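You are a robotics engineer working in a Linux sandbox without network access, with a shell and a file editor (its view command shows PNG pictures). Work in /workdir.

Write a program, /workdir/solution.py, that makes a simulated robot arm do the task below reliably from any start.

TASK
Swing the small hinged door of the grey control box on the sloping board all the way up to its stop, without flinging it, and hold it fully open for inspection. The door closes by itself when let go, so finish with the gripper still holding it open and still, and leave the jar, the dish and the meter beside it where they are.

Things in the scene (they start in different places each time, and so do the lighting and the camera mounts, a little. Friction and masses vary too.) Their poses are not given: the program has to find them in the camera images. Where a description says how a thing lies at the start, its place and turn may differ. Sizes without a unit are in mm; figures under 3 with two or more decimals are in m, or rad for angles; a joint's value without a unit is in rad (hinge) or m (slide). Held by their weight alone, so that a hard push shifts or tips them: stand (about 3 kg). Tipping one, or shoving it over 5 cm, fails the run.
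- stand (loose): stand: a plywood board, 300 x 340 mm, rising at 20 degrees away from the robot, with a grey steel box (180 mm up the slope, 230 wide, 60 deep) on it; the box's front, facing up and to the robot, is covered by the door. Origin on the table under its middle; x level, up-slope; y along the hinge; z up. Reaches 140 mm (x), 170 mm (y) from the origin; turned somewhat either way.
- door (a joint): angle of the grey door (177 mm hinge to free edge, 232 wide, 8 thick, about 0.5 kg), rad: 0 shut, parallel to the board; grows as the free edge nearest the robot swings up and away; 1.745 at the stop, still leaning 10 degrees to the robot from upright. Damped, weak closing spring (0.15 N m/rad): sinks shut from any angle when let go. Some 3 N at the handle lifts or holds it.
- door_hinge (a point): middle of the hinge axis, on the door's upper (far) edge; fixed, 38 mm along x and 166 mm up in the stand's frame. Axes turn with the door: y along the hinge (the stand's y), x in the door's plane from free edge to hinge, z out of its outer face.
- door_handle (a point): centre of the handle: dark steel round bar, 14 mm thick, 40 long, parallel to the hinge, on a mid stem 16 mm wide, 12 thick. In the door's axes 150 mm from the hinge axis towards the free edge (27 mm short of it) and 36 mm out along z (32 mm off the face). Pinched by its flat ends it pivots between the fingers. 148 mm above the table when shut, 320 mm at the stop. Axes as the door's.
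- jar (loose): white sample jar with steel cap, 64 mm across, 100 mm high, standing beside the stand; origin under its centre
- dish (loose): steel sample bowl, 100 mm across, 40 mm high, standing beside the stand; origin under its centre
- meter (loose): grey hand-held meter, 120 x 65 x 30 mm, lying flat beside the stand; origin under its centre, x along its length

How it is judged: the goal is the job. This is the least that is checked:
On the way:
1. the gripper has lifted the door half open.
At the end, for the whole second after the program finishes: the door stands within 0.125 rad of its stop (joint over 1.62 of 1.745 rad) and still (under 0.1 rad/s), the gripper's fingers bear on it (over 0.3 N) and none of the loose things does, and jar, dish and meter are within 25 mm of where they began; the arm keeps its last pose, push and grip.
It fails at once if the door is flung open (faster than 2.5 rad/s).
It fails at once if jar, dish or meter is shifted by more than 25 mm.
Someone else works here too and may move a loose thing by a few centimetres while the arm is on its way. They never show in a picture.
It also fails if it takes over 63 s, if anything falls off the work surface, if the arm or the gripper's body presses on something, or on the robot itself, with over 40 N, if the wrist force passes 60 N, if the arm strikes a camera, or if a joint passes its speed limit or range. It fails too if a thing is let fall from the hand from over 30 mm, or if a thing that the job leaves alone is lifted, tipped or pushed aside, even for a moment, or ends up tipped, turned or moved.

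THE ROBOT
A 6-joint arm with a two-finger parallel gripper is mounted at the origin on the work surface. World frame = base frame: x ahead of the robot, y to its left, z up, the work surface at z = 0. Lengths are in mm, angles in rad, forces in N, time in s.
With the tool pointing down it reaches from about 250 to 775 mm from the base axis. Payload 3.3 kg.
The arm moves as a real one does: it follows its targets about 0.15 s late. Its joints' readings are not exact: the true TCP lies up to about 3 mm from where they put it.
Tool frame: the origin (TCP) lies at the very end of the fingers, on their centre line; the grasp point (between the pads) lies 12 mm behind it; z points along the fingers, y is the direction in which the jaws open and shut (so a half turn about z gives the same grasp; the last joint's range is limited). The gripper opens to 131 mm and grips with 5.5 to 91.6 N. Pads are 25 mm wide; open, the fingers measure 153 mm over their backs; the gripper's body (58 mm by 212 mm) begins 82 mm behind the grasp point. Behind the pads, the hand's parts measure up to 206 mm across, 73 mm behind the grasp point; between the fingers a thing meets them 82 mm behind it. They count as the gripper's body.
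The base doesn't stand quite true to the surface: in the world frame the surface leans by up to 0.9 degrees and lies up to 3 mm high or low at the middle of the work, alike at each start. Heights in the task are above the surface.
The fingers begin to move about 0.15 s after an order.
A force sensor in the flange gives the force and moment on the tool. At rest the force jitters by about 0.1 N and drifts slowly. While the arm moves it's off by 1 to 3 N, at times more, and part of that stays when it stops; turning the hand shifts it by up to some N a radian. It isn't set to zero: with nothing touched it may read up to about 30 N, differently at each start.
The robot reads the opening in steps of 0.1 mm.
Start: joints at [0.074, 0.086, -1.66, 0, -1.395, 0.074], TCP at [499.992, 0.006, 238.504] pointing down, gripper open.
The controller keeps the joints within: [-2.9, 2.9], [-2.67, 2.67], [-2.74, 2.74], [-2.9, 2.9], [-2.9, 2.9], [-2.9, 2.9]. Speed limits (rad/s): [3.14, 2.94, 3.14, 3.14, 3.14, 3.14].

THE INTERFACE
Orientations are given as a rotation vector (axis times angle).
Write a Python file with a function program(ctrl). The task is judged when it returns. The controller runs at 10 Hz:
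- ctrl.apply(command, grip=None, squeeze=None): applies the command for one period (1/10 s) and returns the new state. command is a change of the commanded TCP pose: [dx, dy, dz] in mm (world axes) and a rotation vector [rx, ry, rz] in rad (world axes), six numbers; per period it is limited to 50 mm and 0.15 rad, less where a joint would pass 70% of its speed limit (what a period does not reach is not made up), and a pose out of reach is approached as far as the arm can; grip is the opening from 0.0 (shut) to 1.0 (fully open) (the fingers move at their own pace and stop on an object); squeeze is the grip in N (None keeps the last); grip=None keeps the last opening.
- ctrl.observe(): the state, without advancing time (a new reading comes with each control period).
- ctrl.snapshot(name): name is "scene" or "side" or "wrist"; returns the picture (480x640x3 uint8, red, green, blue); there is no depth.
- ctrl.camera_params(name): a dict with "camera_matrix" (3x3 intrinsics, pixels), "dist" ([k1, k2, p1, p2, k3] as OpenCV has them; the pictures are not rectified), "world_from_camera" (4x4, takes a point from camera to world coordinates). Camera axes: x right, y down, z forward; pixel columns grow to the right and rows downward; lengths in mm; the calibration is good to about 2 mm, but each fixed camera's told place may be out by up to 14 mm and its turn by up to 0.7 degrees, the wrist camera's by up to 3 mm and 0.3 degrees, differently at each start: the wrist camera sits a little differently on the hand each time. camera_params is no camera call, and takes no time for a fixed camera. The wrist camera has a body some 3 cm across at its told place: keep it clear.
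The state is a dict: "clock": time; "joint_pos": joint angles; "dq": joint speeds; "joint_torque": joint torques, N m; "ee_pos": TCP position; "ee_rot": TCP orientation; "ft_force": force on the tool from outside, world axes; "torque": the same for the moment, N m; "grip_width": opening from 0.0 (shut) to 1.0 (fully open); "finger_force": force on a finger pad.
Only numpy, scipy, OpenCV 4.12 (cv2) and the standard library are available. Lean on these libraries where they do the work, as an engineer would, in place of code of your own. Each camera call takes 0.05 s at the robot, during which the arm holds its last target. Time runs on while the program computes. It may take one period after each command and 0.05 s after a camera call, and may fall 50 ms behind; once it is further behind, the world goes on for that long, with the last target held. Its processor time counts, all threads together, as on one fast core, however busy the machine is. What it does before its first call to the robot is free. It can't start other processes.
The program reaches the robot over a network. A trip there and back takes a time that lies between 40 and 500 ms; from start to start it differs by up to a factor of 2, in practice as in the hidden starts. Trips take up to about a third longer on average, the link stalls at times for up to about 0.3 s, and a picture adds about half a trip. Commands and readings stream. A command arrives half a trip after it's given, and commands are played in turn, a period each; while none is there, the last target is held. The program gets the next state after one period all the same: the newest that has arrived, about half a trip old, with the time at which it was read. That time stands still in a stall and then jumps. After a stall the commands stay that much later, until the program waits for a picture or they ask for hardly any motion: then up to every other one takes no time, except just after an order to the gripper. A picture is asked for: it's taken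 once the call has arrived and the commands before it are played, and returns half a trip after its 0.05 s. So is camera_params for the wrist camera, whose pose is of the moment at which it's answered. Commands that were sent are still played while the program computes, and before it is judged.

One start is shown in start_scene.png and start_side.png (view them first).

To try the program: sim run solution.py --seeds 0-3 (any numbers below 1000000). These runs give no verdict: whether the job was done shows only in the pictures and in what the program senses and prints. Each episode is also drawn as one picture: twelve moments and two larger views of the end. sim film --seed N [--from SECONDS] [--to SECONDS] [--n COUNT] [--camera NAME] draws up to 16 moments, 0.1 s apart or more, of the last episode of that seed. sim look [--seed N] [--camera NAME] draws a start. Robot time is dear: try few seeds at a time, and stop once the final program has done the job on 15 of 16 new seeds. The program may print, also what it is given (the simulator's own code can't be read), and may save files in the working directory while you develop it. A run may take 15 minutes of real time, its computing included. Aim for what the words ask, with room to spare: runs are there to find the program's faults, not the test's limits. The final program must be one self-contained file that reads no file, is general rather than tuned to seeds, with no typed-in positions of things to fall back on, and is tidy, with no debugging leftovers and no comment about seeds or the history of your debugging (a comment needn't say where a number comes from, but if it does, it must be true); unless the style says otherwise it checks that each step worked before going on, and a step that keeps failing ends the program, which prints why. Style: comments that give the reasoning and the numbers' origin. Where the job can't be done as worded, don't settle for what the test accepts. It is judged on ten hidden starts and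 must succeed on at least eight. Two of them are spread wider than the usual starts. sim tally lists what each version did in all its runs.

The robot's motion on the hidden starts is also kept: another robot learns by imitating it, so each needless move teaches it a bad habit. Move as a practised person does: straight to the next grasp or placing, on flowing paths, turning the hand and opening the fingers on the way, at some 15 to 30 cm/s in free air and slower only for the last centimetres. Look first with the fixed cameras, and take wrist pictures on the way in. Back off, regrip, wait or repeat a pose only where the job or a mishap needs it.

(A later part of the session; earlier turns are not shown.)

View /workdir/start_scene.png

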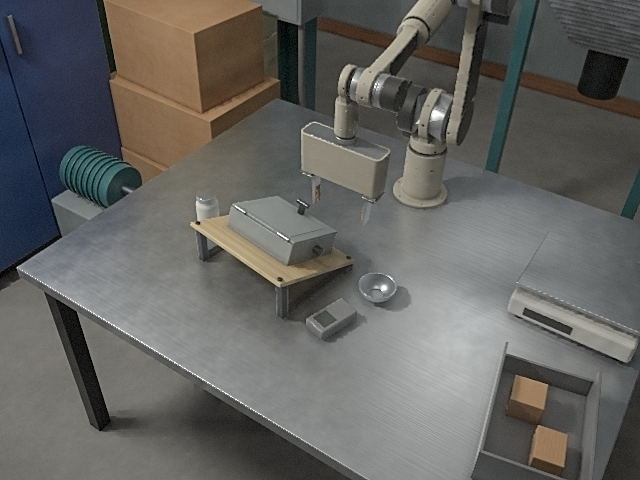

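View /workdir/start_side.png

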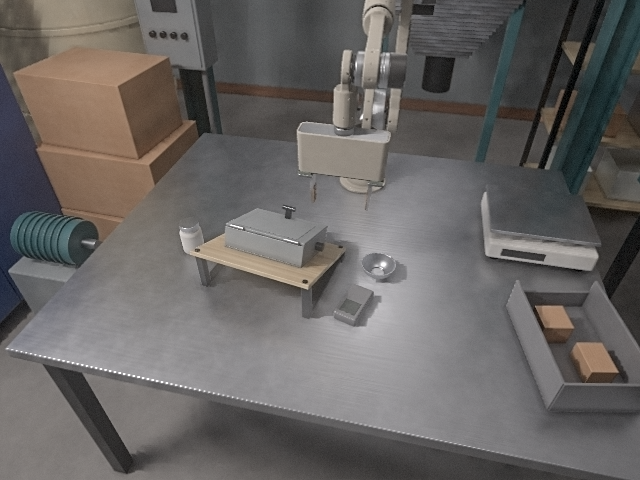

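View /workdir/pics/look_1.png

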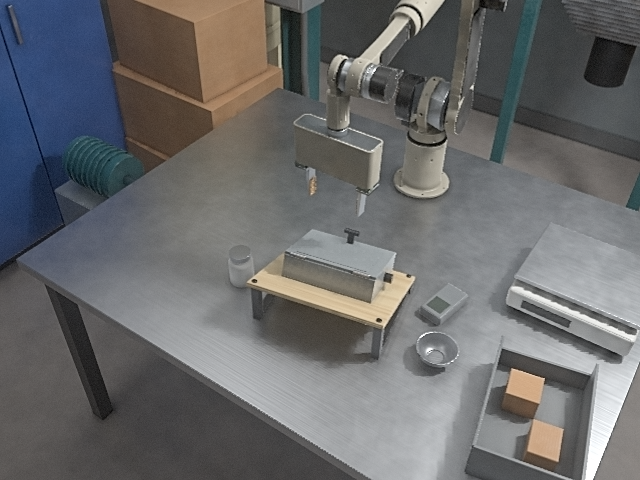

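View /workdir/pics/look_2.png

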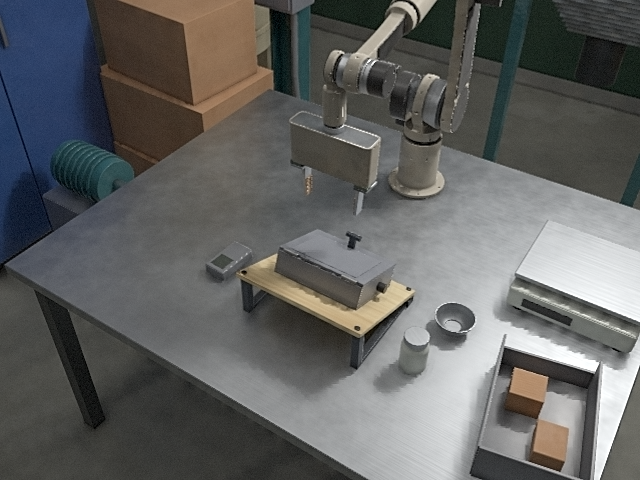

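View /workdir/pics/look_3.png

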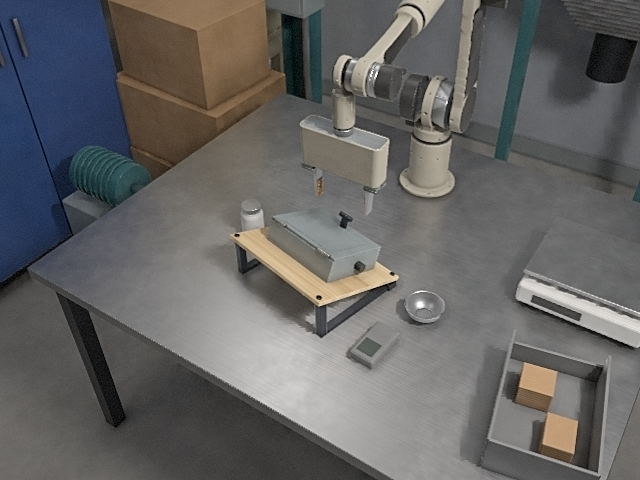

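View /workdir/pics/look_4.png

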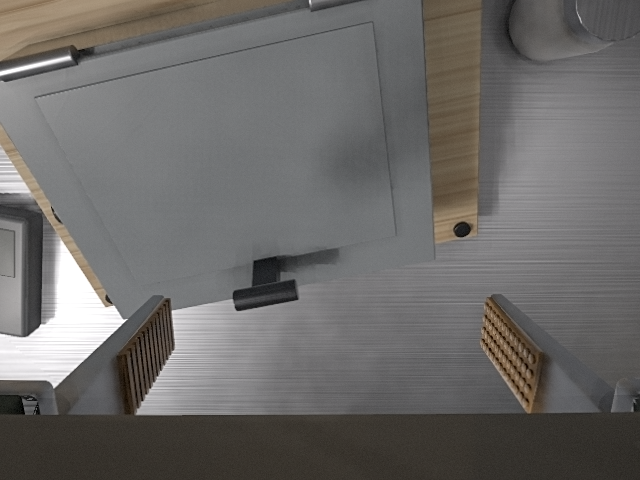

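```bash
cd /workdir; mkdir -p data; cat > cap.py <<'E'
import numpy as np, pickle, os, time
def program(ctrl):
    d={'state':ctrl.observe()}
    for n in ('scene','side','wrist'):
        d[n]=ctrl.snapshot(n); d[n+'_p']=ctrl.camera_params(n)
        print(n, ctrl.observe()['clock'])
    k=int(d['scene'].astype(int).sum())
    print('key',k)
    pickle.dump(d,open('data/cap_%d.pkl'%k,'wb'))
E
time sim run cap.py --seeds 0-7; ls data pics
```

```text
seed 0: ran (2.48 s)
  peaks (forces smoothed over 0.04 s; joint_speed as a share of its limit): {'wrist_N': 0.01, 'joint_speed': 0.0}
  printed:
    scene 0.225
    side 0.5583
    wrist 1.075
    key 97659845
seed 1: ran (2.38 s)
  peaks (forces smoothed over 0.04 s; joint_speed as a share of its limit): {'wrist_N': 0.01, 'joint_speed': 0.0}
  printed:
    scene 0.2083
    side 0.5083
    wrist 1.0
    key 89788286
seed 2: ran (2.8 s)
  peaks (forces smoothed over 0.04 s; joint_speed as a share of its limit): {'wrist_N': 0.01, 'joint_speed': 0.0}
  printed:
    scene 0.3
    side 0.7083
    wrist 1.3833
    key 92101337
seed 3: ran (2.44 s)
  peaks (forces smoothed over 0.04 s; joint_speed as a share of its limit): {'wrist_N': 0.01, 'joint_speed': 0.0}
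  printed:
    scene 0.2333
    side 0.5167
    wrist 1.05
    key 98641708
seed 4: ran (3.05 s)
  peaks (forces smoothed over 0.04 s; joint_speed as a share of its limit): {'wrist_N': 0.01, 'joint_speed': 0.0}
  printed:
    scene 0.35
    side 0.8833
    wrist 1.6083
    key 86531212
seed 5: ran (3.17 s)
  peaks (forces smoothed over 0.04 s; joint_speed as a share of its limit): {'wrist_N': 0.01, 'joint_speed': 0.0}
  printed:
    scene 0.475
    side 0.9583
    wrist 1.7083
    key 95272133
seed 6: ran (2.56 s)
  peaks (forces smoothed over 0.04 s; joint_speed as a share of its limit): {'wrist_N': 0.01, 'joint_speed': 0.0}
  printed:
    scene 0.175
    side 0.5333
    wrist 1.175
    key 77671269
seed 7: ran (3.3 s)
  peaks (forces smoothed over 0.04 s; joint_speed as a share of its limit): {'wrist_N': 0.01, 'joint_speed': 0.0}
  printed:
    scene 0.4
    side 0.9083
    wrist 1.8667
    key 97352780
8 run
data:
cap_77671269.pkl
cap_86531212.pkl
cap_89788286.pkl
cap_92101337.pkl
cap_95272133.pkl
cap_97352780.pkl
cap_97659845.pkl
cap_98641708.pkl

pics:
look_1.png
look_2.png
look_3.png
look_4.png

real	0m4.389s
user	0m0.018s
sys	0m0.005s
```

```bash
cd /workdir; i=0; for k in 97659845 89788286 92101337 98641708 86531212 95272133 77671269 97352780; do mv data/cap_$k.pkl data/s$i.pkl; i=$((i+1)); done
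cat > v.py <<'E'
import pickle,numpy as np,cv2
np.set_printoptions(precision=3,suppress=True)
D=[pickle.load(open(f'data/s{i}.pkl','rb')) for i in range(8)]
print(D[0]['state'])
for d in D[:2]:
  for n in ('scene','side','wrist'): print(n,d[n+'_p'])
for n in ('scene','side','wrist'):
    ims=[d[n][...,::-1] for d in D]
    if n!='wrist': ims=[cv2.resize(i[140:400,140:487],(640,480),interpolation=cv2.INTER_CUBIC) for i in ims]
    ims.append(ims[0]*0)
    cv2.imwrite(f'pics/m_{n}.png',np.vstack([np.hstack(ims[i:i+3]) for i in (0,3,6)]))
E
python3 v.py
```

View /workdir/pics/m_wrist.png

View /workdir/pics/m_side.png

View /workdir/pics/m_scene.png

```text
{'clock': 0.0, 'joint_pos': array([ 0.074,  0.086, -1.661,  0.   , -1.395,  0.074]), 'dq': array([ 0.001, -0.   , -0.001, -0.   , -0.001, -0.   ]), 'joint_torque': array([  0.157, -22.523,  22.935,  -0.96 ,  -0.053,   0.002]), 'ee_pos': array([499.782,   0.019, 238.096]), 'ee_rot': array([-3.142, -0.   ,  0.001]), 'ft_force': array([  3.846,   6.671, -11.127]), 'torque': array([ 0.126, -0.104, -0.018]), 'finger_force': 0.0, 'grip_width': 1.0001219698124715}
scene {'camera_matrix': array([[649.722,   0.   , 309.819],
       [  0.   , 649.722, 242.356],
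       [  0.   ,   0.   ,   1.   ]]), 'dist': array([0.007, 0.   , 0.   , 0.   , 0.   ]), 'world_from_camera': array([[  -0.566,    0.547,   -0.617, 1549.646],
       [   0.824,    0.379,   -0.42 ,  654.442],
       [   0.004,   -0.746,   -0.665, 1230.692],
       [   0.   ,    0.   ,    0.   ,    1.   ]])}
side {'camera_matrix': array([[448.245,   0.   , 319.314],
       [  0.   , 448.245, 239.499],
       [  0.   ,   0.   ,   1.   ]]), 'dist': array([-0.015,  0.   ,  0.   ,  0.   ,  0.   ]), 'world_from_camera': array([[  -0.264,    0.621,   -0.738, 1427.347],
       [   0.964,    0.18 ,   -0.194,  162.385],
       [   0.013,   -0.763,   -0.647,  900.508],
       [   0.   ,    0.   ,    0.   ,    1.   ]])}
wrist {'camera_matrix': array([[468.054,   0.   , 317.991],
       [  0.   , 468.054, 245.772],
       [  0.   ,   0.   ,   1.   ]]), 'dist': array([-0.017,  0.   ,  0.   ,  0.   ,  0.   ]), 'world_from_camera': array([[  0.001,  -0.96 ,  -0.278, 585.204],
       [ -1.   ,  -0.001,   0.   ,   3.115],
       [ -0.   ,   0.278,  -0.96 , 422.237],
       [  0.   ,   0.   ,   0.   ,   1.   ]])}
scene {'camera_matrix': array([[649.722,   0.   , 309.819],
       [  0.   , 649.722, 242.356],
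       [  0.   ,   0.   ,   1.   ]]), 'dist': array([0.007, 0.   , 0.   , 0.   , 0.   ]), 'world_from_camera': array([[  -0.553,    0.552,   -0.623, 1556.398],
       [   0.833,    0.367,   -0.415,  635.174],
       [  -0.001,   -0.749,   -0.663, 1184.805],
       [   0.   ,    0.   ,    0.   ,    1.   ]])}
side {'camera_matrix': array([[448.245,   0.   , 319.314],
       [  0.   , 448.245, 239.499],
       [  0.   ,   0.   ,   1.   ]]), 'dist': array([-0.015,  0.   ,  0.   ,  0.   ,  0.   ]), 'world_from_camera': array([[  -0.232,    0.642,   -0.731, 1426.971],
       [   0.972,    0.133,   -0.192,  175.946],
       [  -0.026,   -0.756,   -0.655,  915.829],
       [   0.   ,    0.   ,    0.   ,    1.   ]])}
wrist {'camera_matrix': array([[468.054,   0.   , 317.991],
       [  0.   , 468.054, 245.772],
       [  0.   ,   0.   ,   1.   ]]), 'dist': array([-0.017,  0.   ,  0.   ,  0.   ,  0.   ]), 'world_from_camera': array([[  0.001,  -0.96 ,  -0.278, 585.204],
       [ -1.   ,  -0.001,   0.   ,   3.113],
       [ -0.   ,   0.278,  -0.96 , 422.238],
       [  0.   ,   0.   ,   0.   ,   1.   ]])}
```

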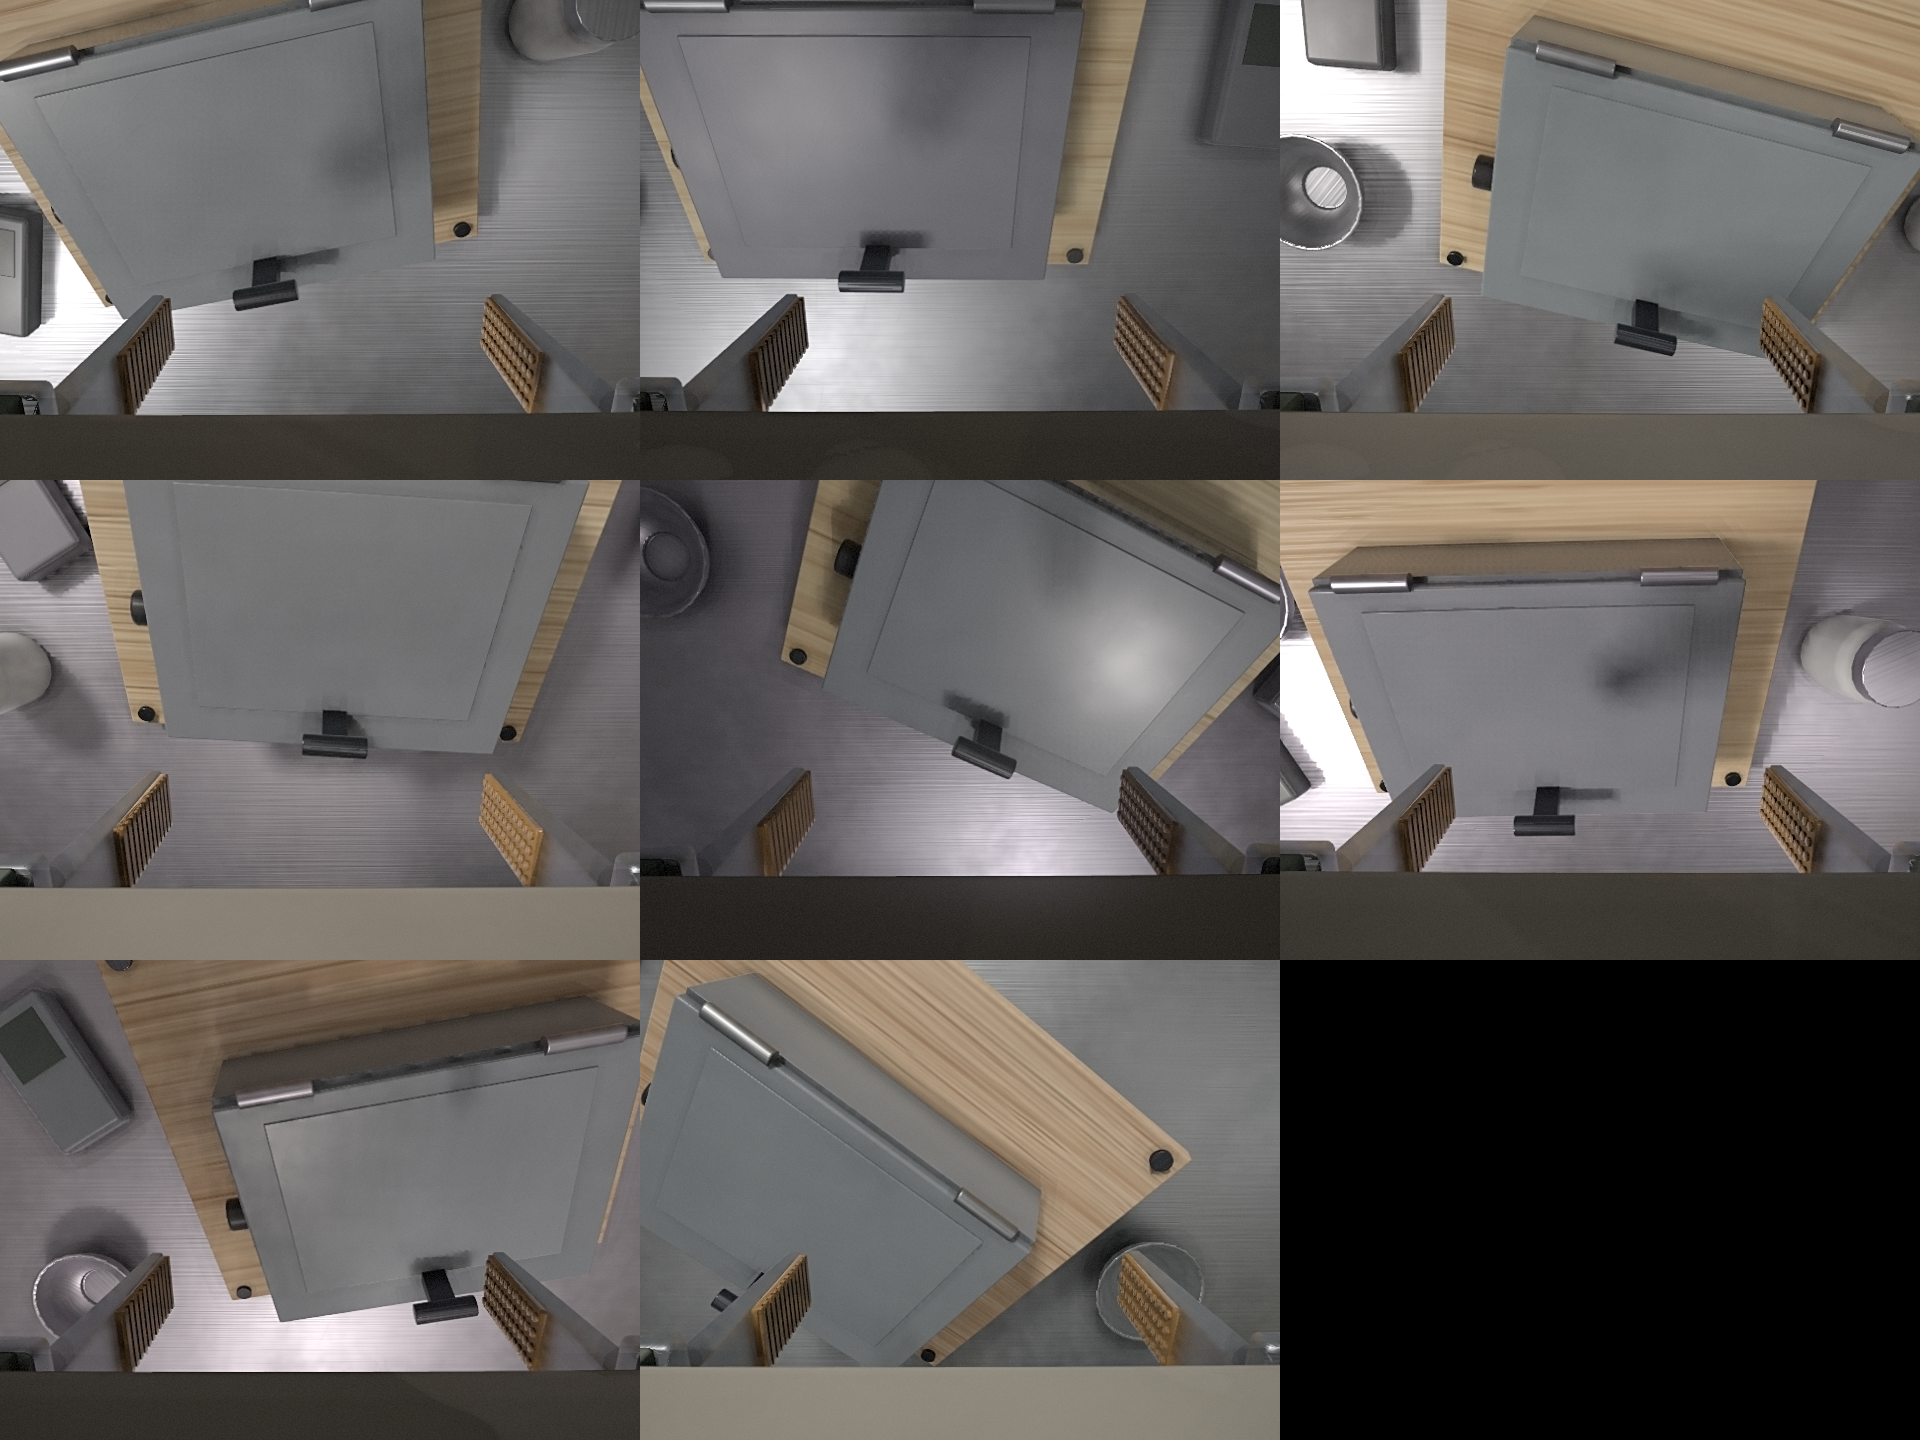

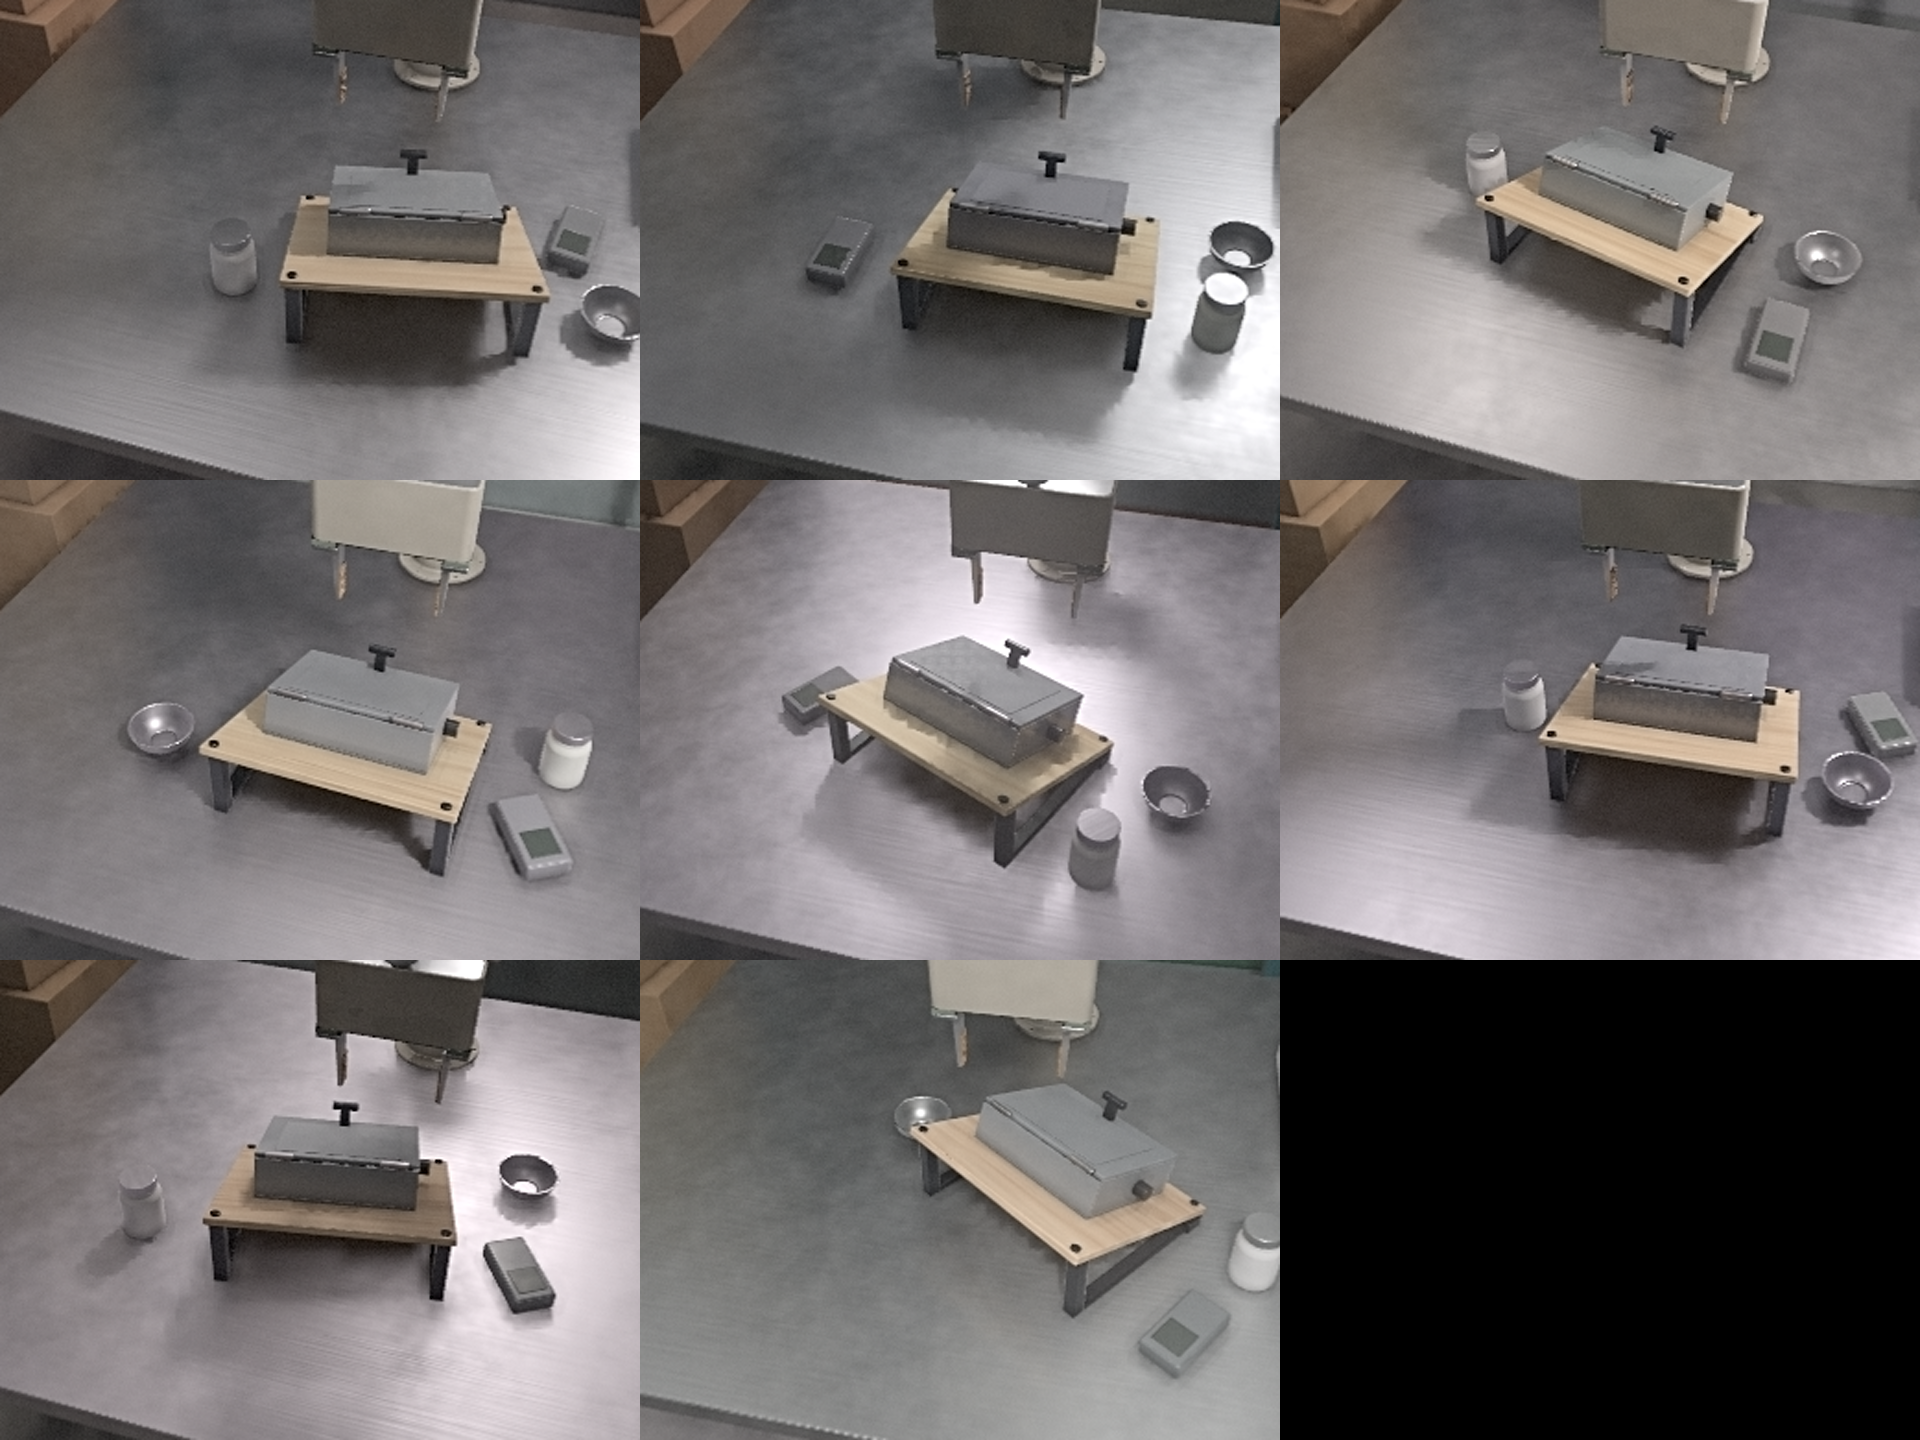

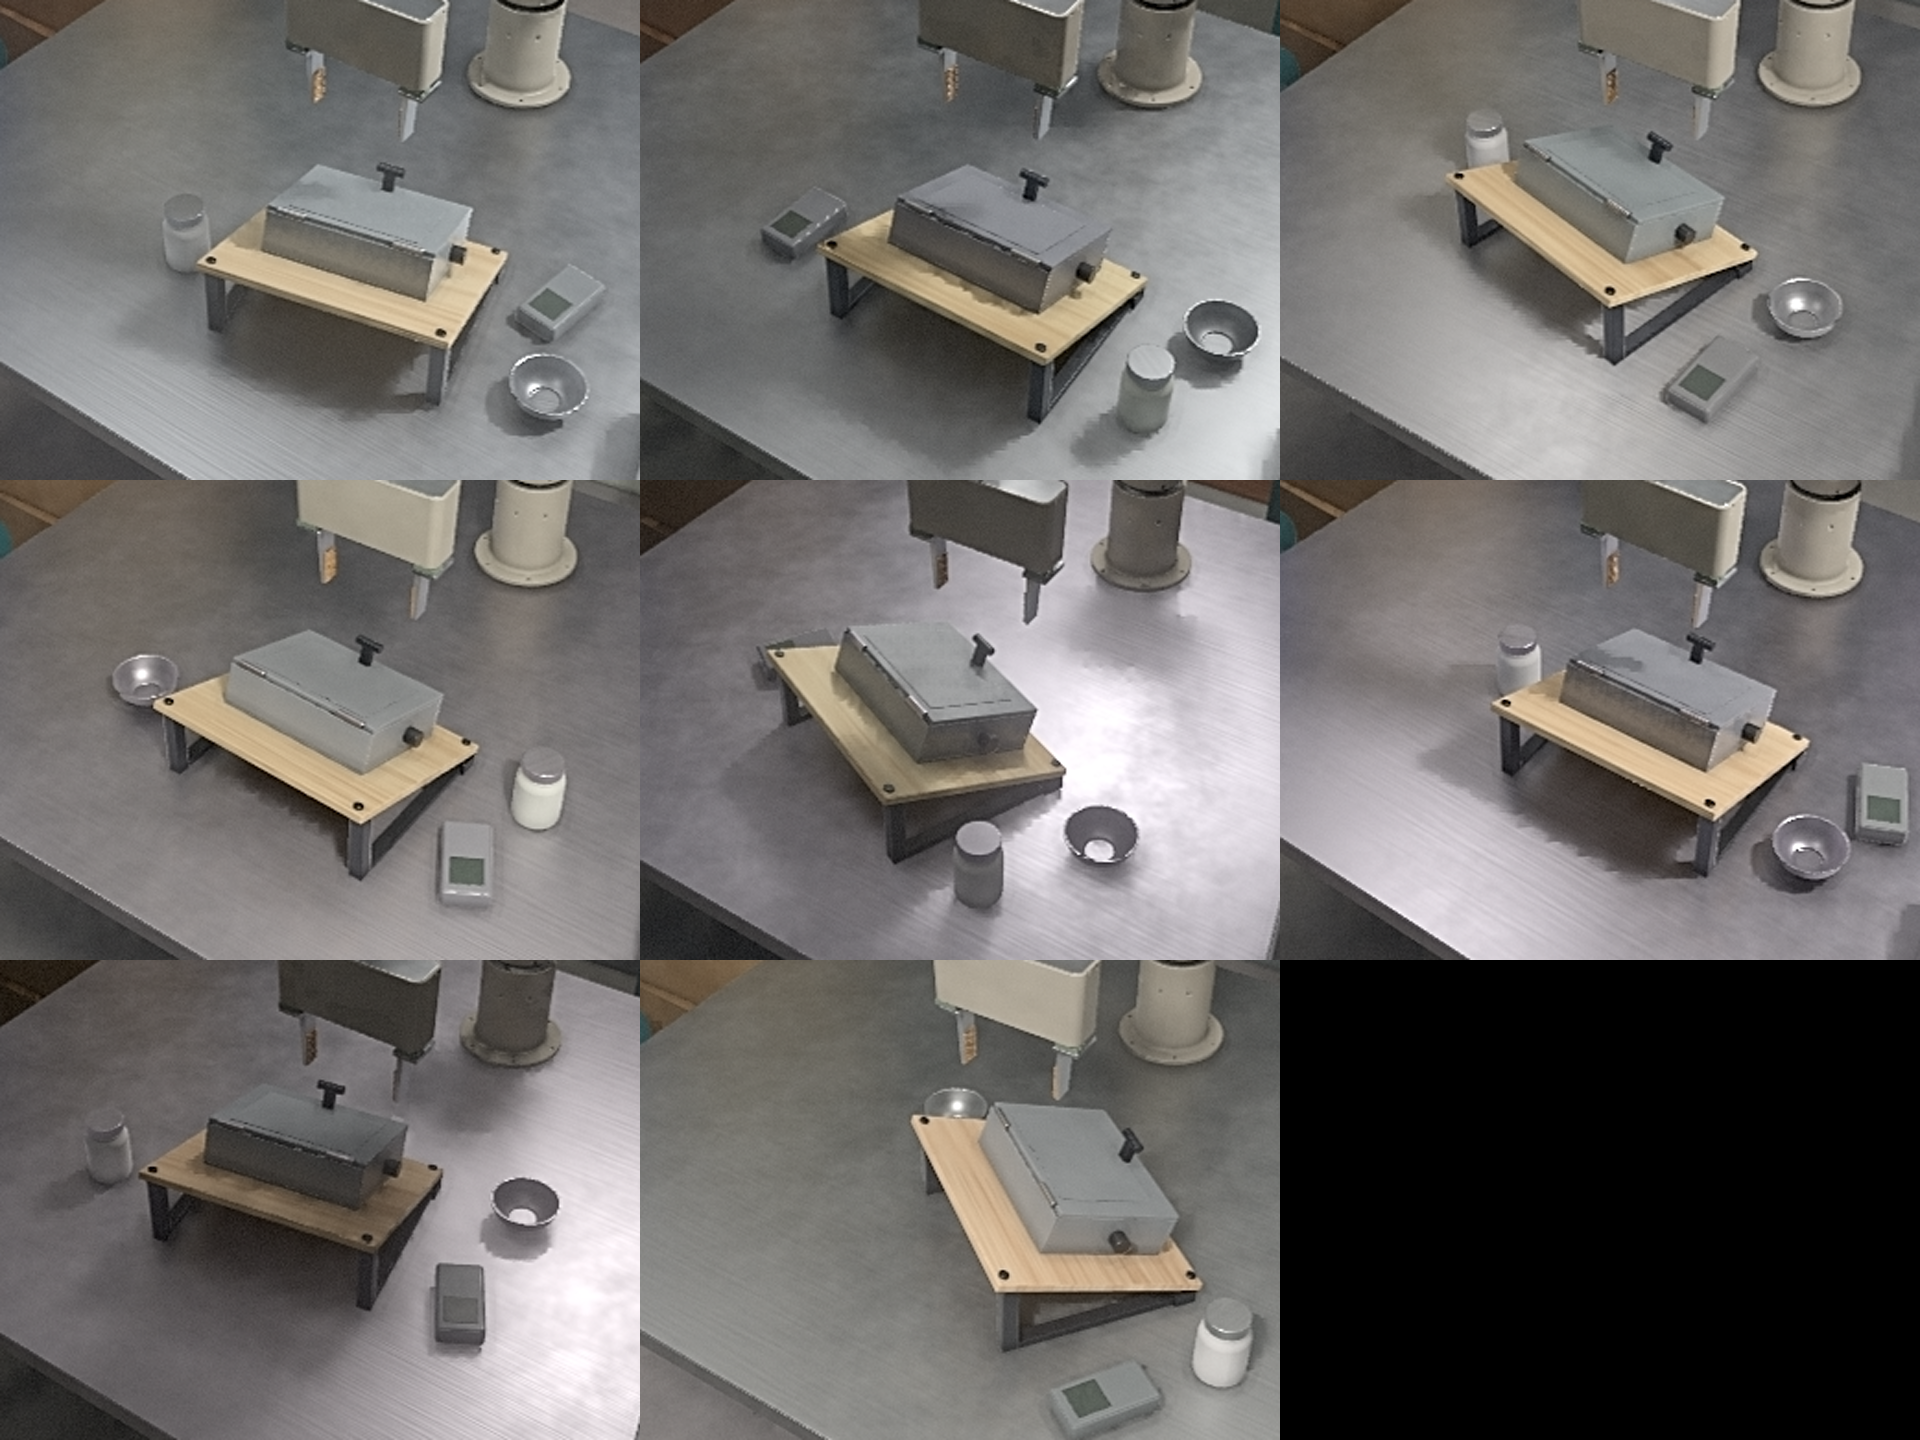

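```bash
cd /workdir; cat > v2.py <<'E'
import pickle,numpy as np,cv2
D=[pickle.load(open(f'data/s{i}.pkl','rb')) for i in range(8)]
cv2.imwrite('pics/a.png',cv2.resize(D[5]['wrist'][...,::-1],None,fx=3,fy=3,interpolation=cv2.INTER_CUBIC))
rows=[]
for i in (1,4,6,7):
    r=[]
    for n in ('scene','side','wrist'):
        f=cv2.GaussianBlur(D[i][n].astype(np.float32),(0,0),1)
        w=(f[...,0]-f[...,2])/(f[...,0]+f[...,2]+10)
        r.append(cv2.applyColorMap(np.clip(w*255/0.4,0,255).astype(np.uint8),cv2.COLORMAP_JET))
    rows.append(np.hstack(r))
cv2.imwrite('pics/b.png',np.vstack(rows))
E
python3 v2.py
```

View /workdir/pics/a.png

View /workdir/pics/b.png

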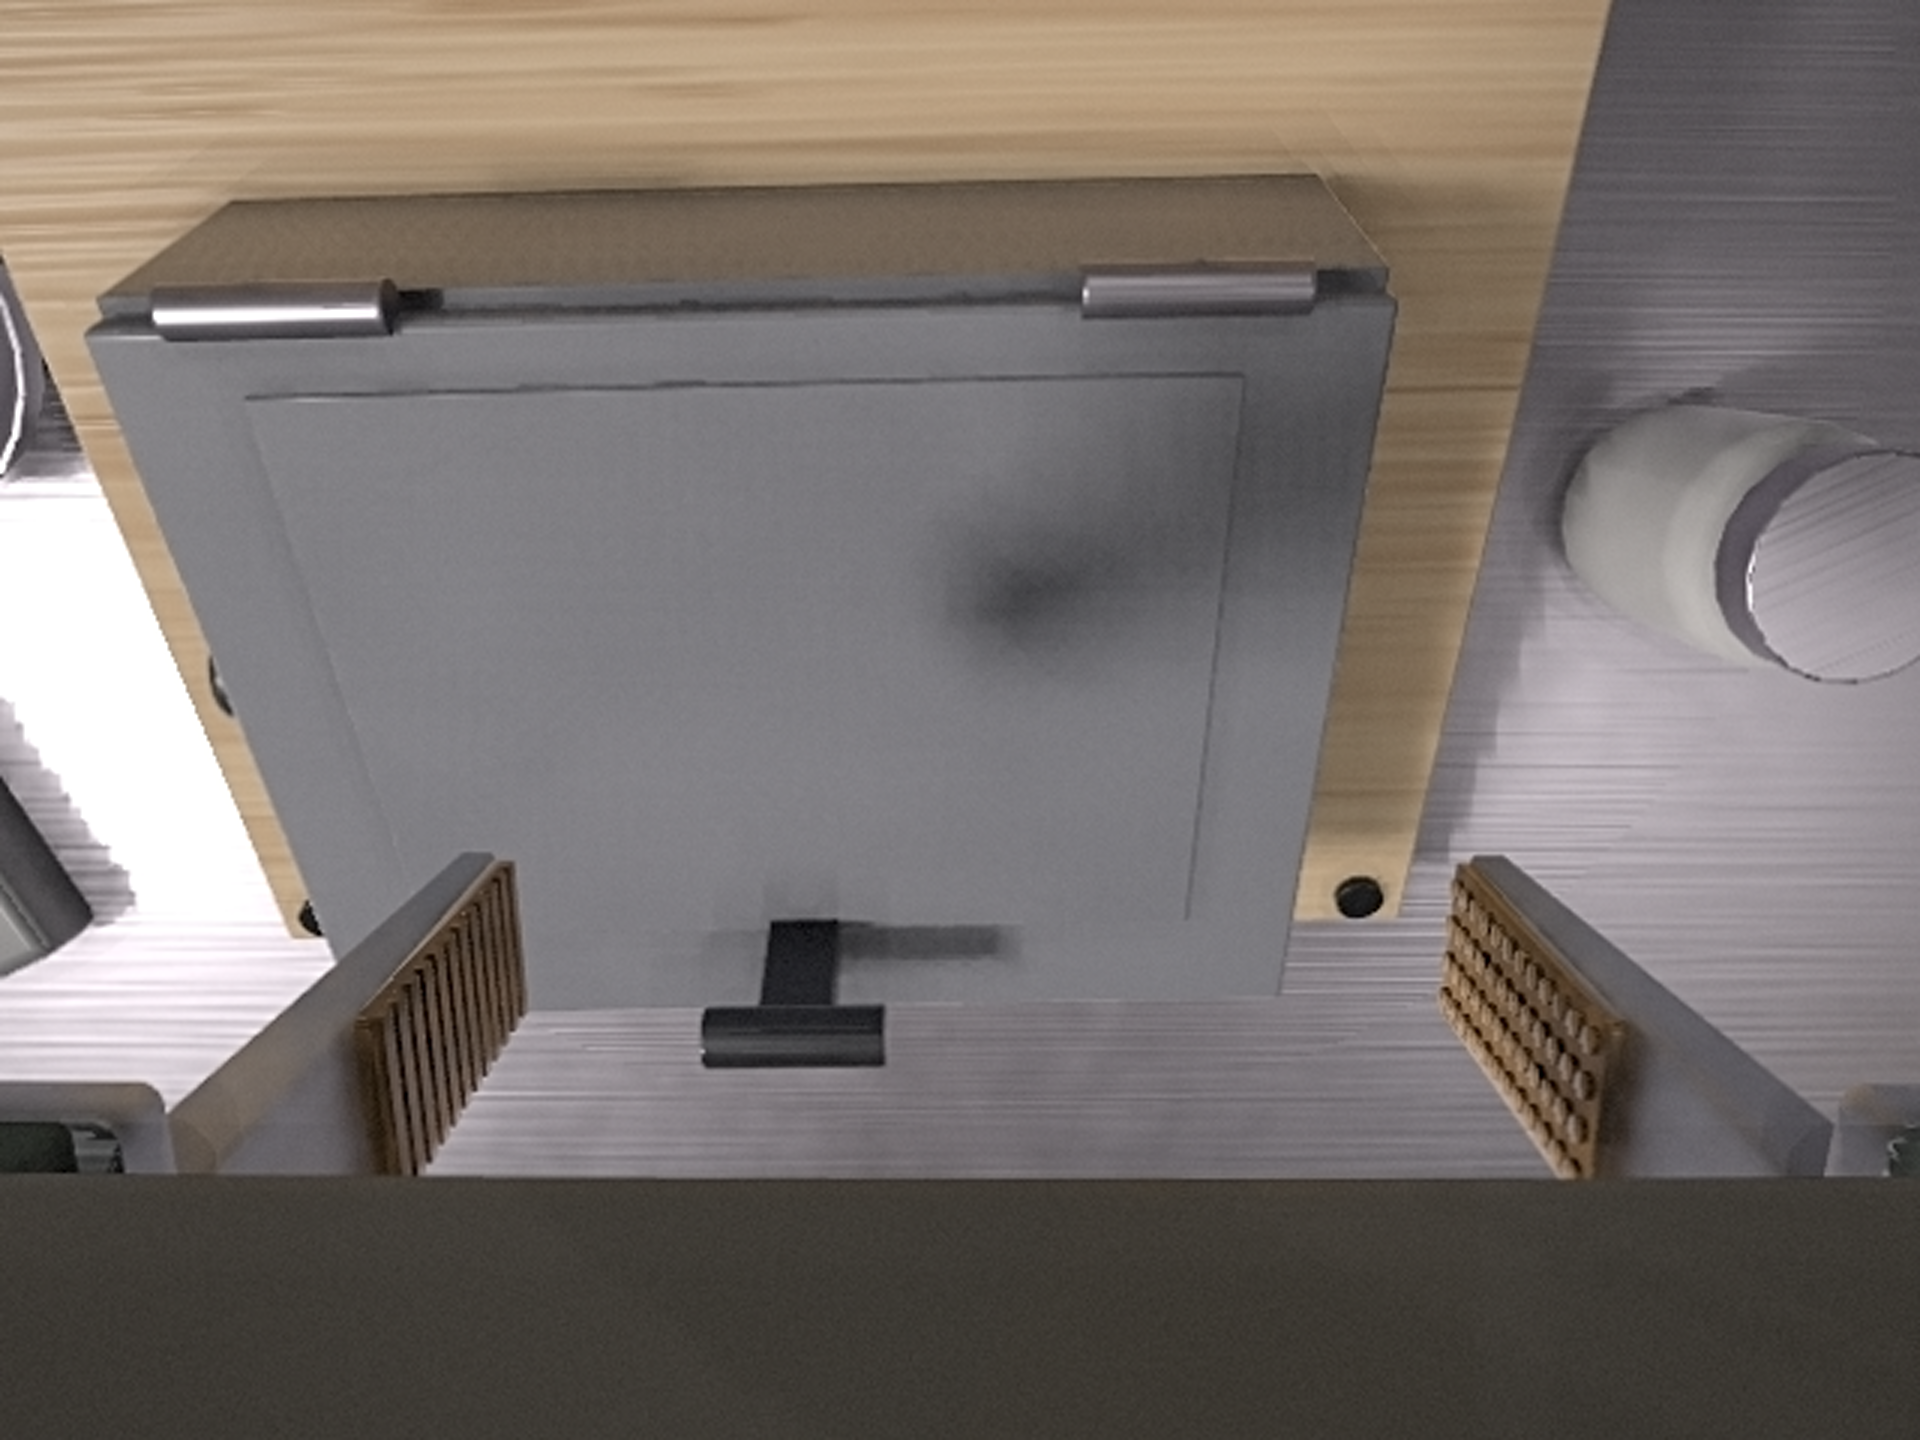

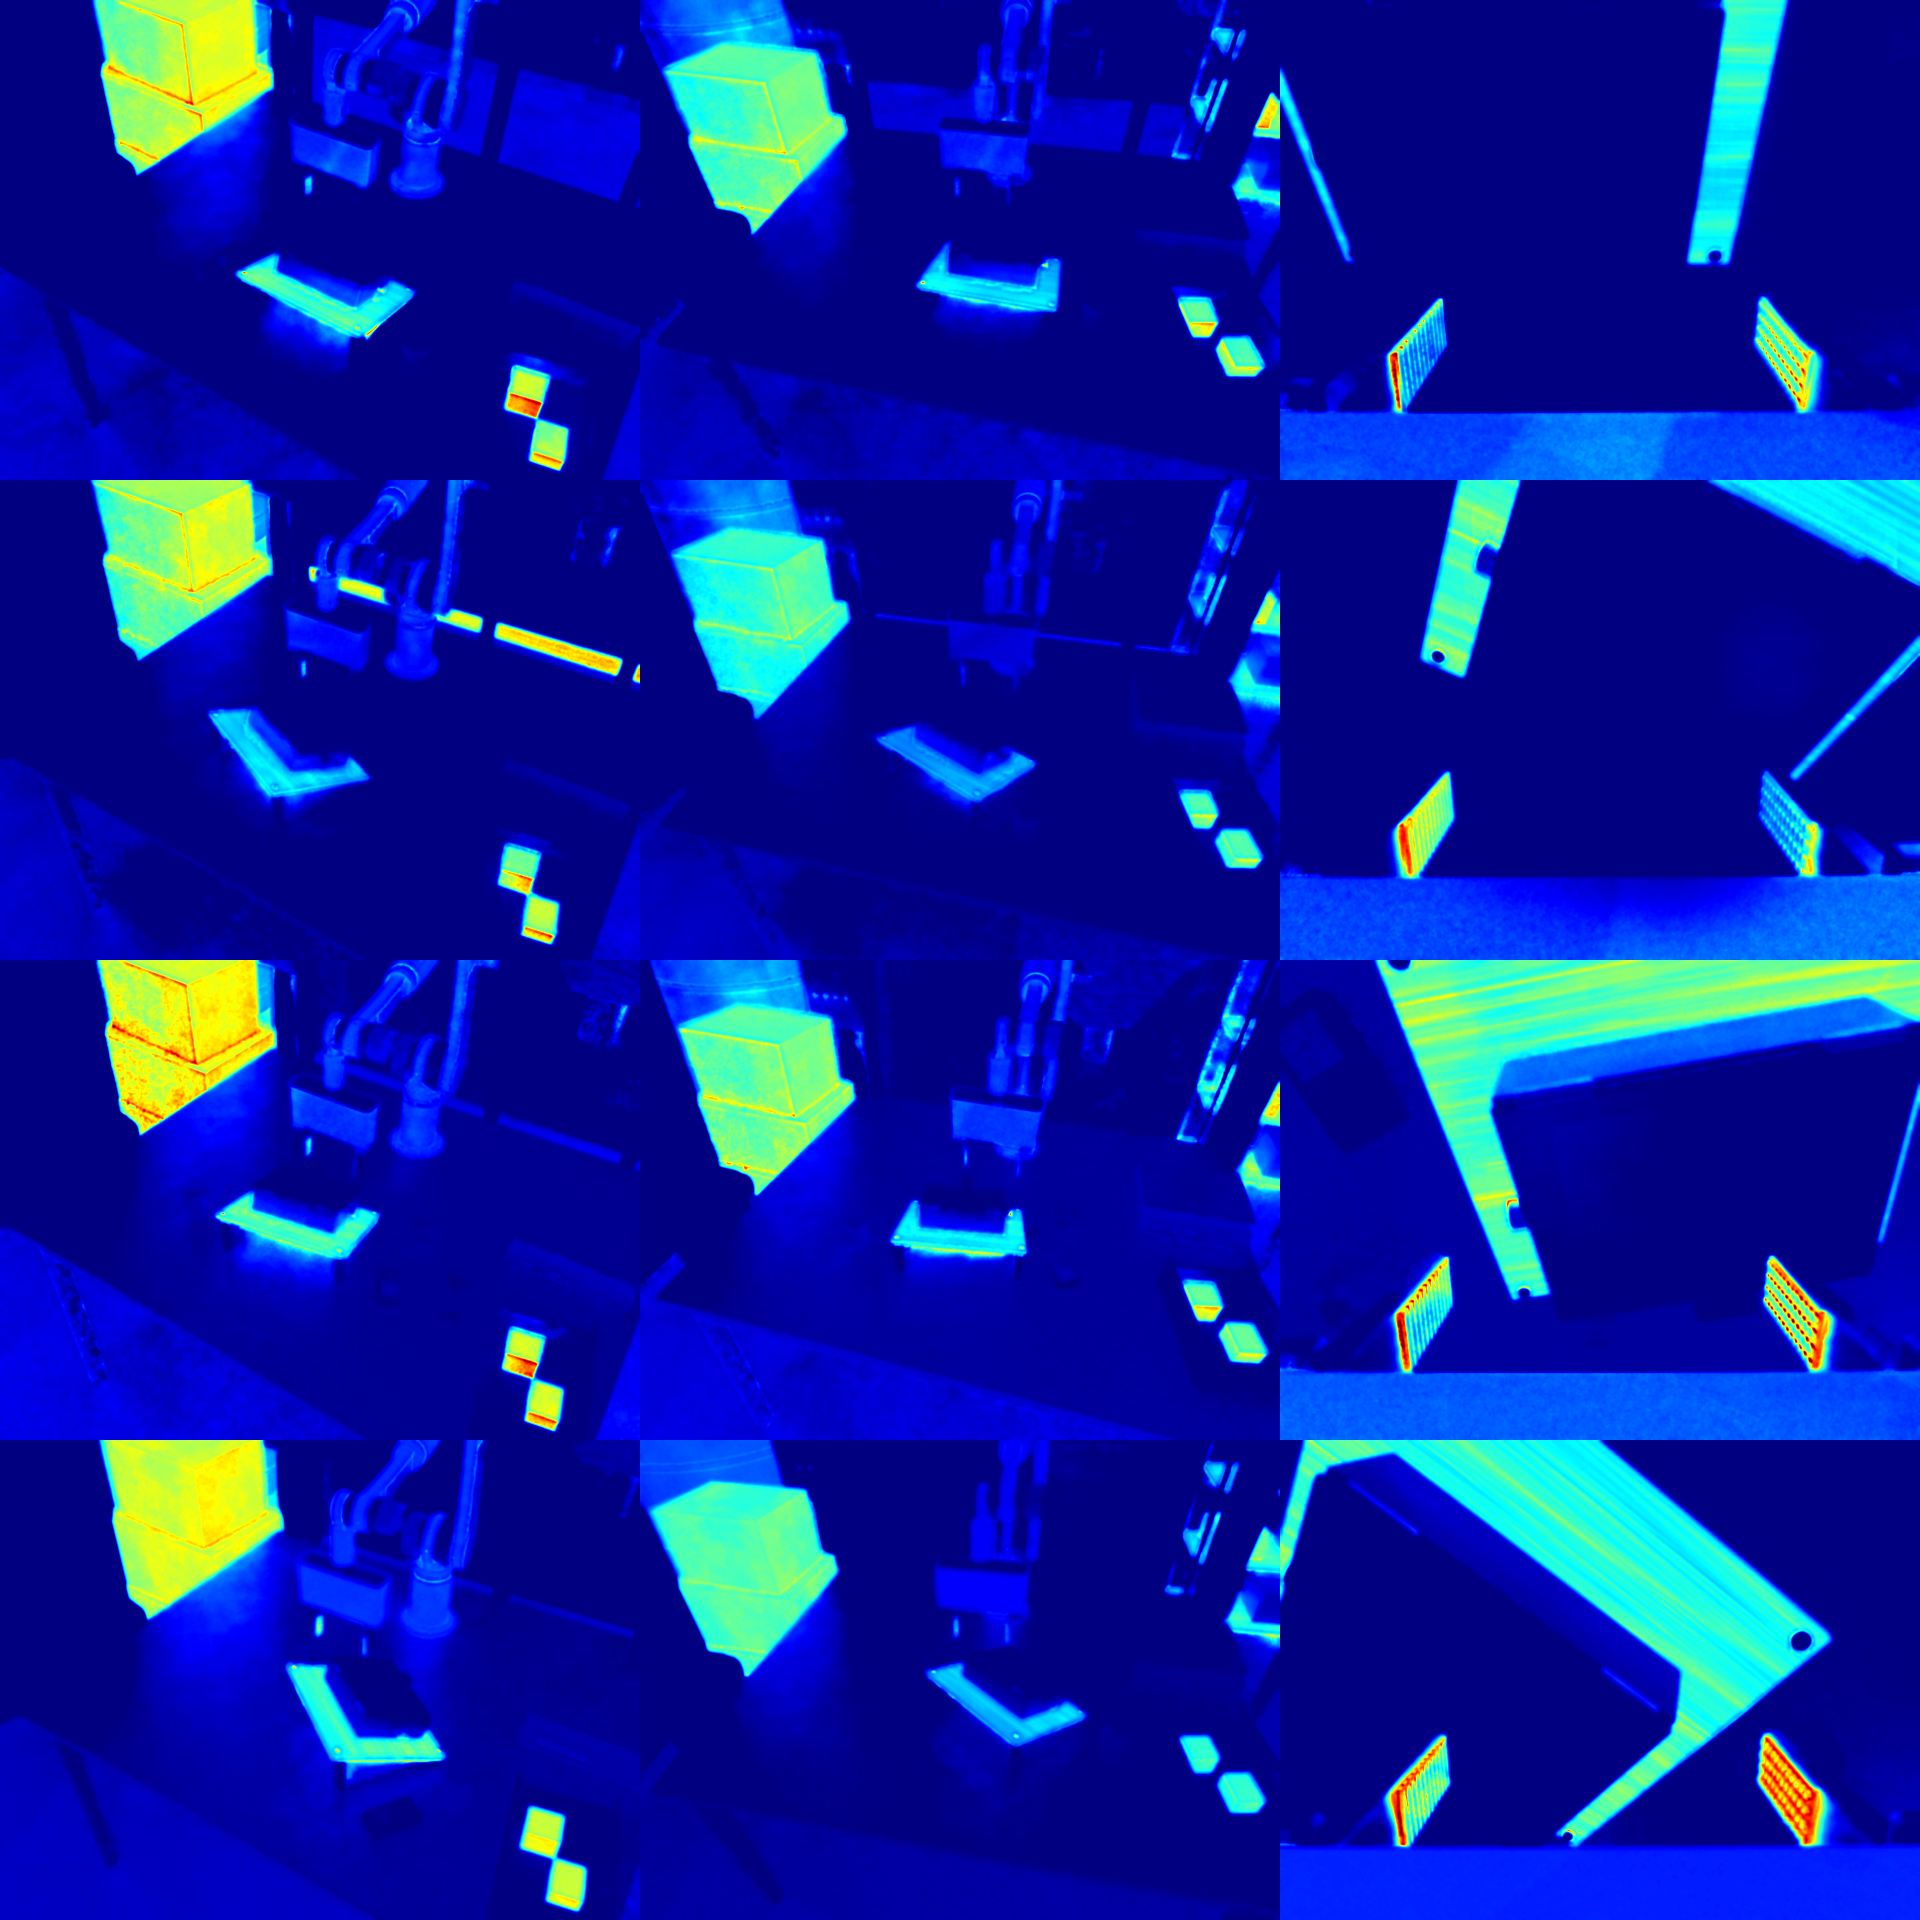

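```bash
cd /workdir; cat > meas.py <<'E'
# measure undocumented model dimensions from hand-picked corners (seed 5 wrist picture, 3x zoom)
import pickle,numpy as np,cv2
from scipy.optimize import least_squares
from scipy.spatial.transform import Rotation as R
np.set_printoptions(precision=2,suppress=True)
d=pickle.load(open('data/s5.pkl','rb')); p=d['wrist_p']; K=p['camera_matrix']; T=p['world_from_camera']
px=lambda a:(np.array(a,float)+.5)/3-.5
def frame(q):
    Rz=R.from_euler('z',q[3]).as_matrix()
    return Rz@R.from_euler('y',-20,degrees=True).as_matrix(), q[:3]+Rz@[38,0,166]
def proj(P):
    c=(P-T[:3,3])@T[:3,:3]; return cv2.projectPoints(c,np.zeros(3),np.zeros(3),K,p['dist'])[0][:,0]
def res(q):
    A,t=frame(q); P=np.array([[q[4],116,4],[q[4],-116,4],[-177,-116,4],[-150,0,36]])
    return (proj(P@A.T+t)-px([[86,337],[1396,305],[1281,994],[793,1037]])).ravel()
s=least_squares(res,[600,0,0,0,-3]);print(s.x,s.fun)
A,t=frame(s.x)
def back(a,w):
    n=cv2.undistortPoints(px([a])[None],K,p['dist'])[0,0]; r=A.T@T[:3,:3]@[*n,1]; o=A.T@(T[:3,3]-t)
    return o+r*(w-o[2])/r[2]
for n,a,w in [('board near R',(1400,916),-64),('board near L',(292,938),-64),('board R',(1612,0),-64),('foot L',(232,202),-64),('foot R',(1316,174),-64),('rim L',(98,297),-4),('rim R',(1388,266),-4),('panel',(246,400),5),('panel',(1243,376),5),('panel',(1187,920),5),('stem',(771,921),4),('stem',(837,920),4),('screw',(1359,897),-62)]: print(n,back(a,w))
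# pads in the hand frame
s0=d['state'];Rh=R.from_rotvec(s0['ee_rot']).as_matrix()
H=np.eye(4);H[:3,:3]=Rh;H[:3,3]=s0['ee_pos'];print(np.linalg.inv(H)@T)
for P in ([12.5,65.5,0],[12.5,-65.5,0],[-12.5,65.5,0],[-12.5,-65.5,0],[12.5,65.5,-45],[29,0,-94]): print(P,(proj(np.array([P])@Rh.T+s0['ee_pos'])+.5)*3)
E
python3 meas.py
```

```text
[552.67  41.    -4.24   0.02  -2.12] [-0.32  0.28 -0.21 -0.18  0.    1.69  0.65 -1.6 ]
board near R [-214.62 -169.75  -64.  ]
board near L [-214.26  168.43  -64.  ]
board R [  35.17 -171.35  -64.  ]
foot L [  2.76 116.13 -64.  ]
foot R [   2.67 -116.14  -64.  ]
rim L [  2.49 115.85  -4.  ]
rim R [   2.09 -116.1    -4.  ]
panel [-14.13  90.43   5.  ]
panel [-14.29 -90.22   5.  ]
panel [-148.33  -90.26    5.  ]
stem [-146.76    8.09    4.  ]
stem [-146.88   -7.54    4.  ]
screw [-204.55 -155.3   -62.  ]
[[   0.     -0.96   -0.28   85.27]
 [   1.      0.     -0.     -3.09]
 [   0.     -0.28    0.96 -184.22]
 [   0.      0.      0.      1.  ]]
[12.5, 65.5, 0] [[1443.13  872.69]]
[12.5, -65.5, 0] [[512.15 872.03]]
[-12.5, 65.5, 0] [[1426.23 1032.87]]
[-12.5, -65.5, 0] [[ 527.32 1032.27]]
[12.5, 65.5, -45] [[1578.75 1023.42]]
[29, 0, -94] [[ 997.92 1136.68]]
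```

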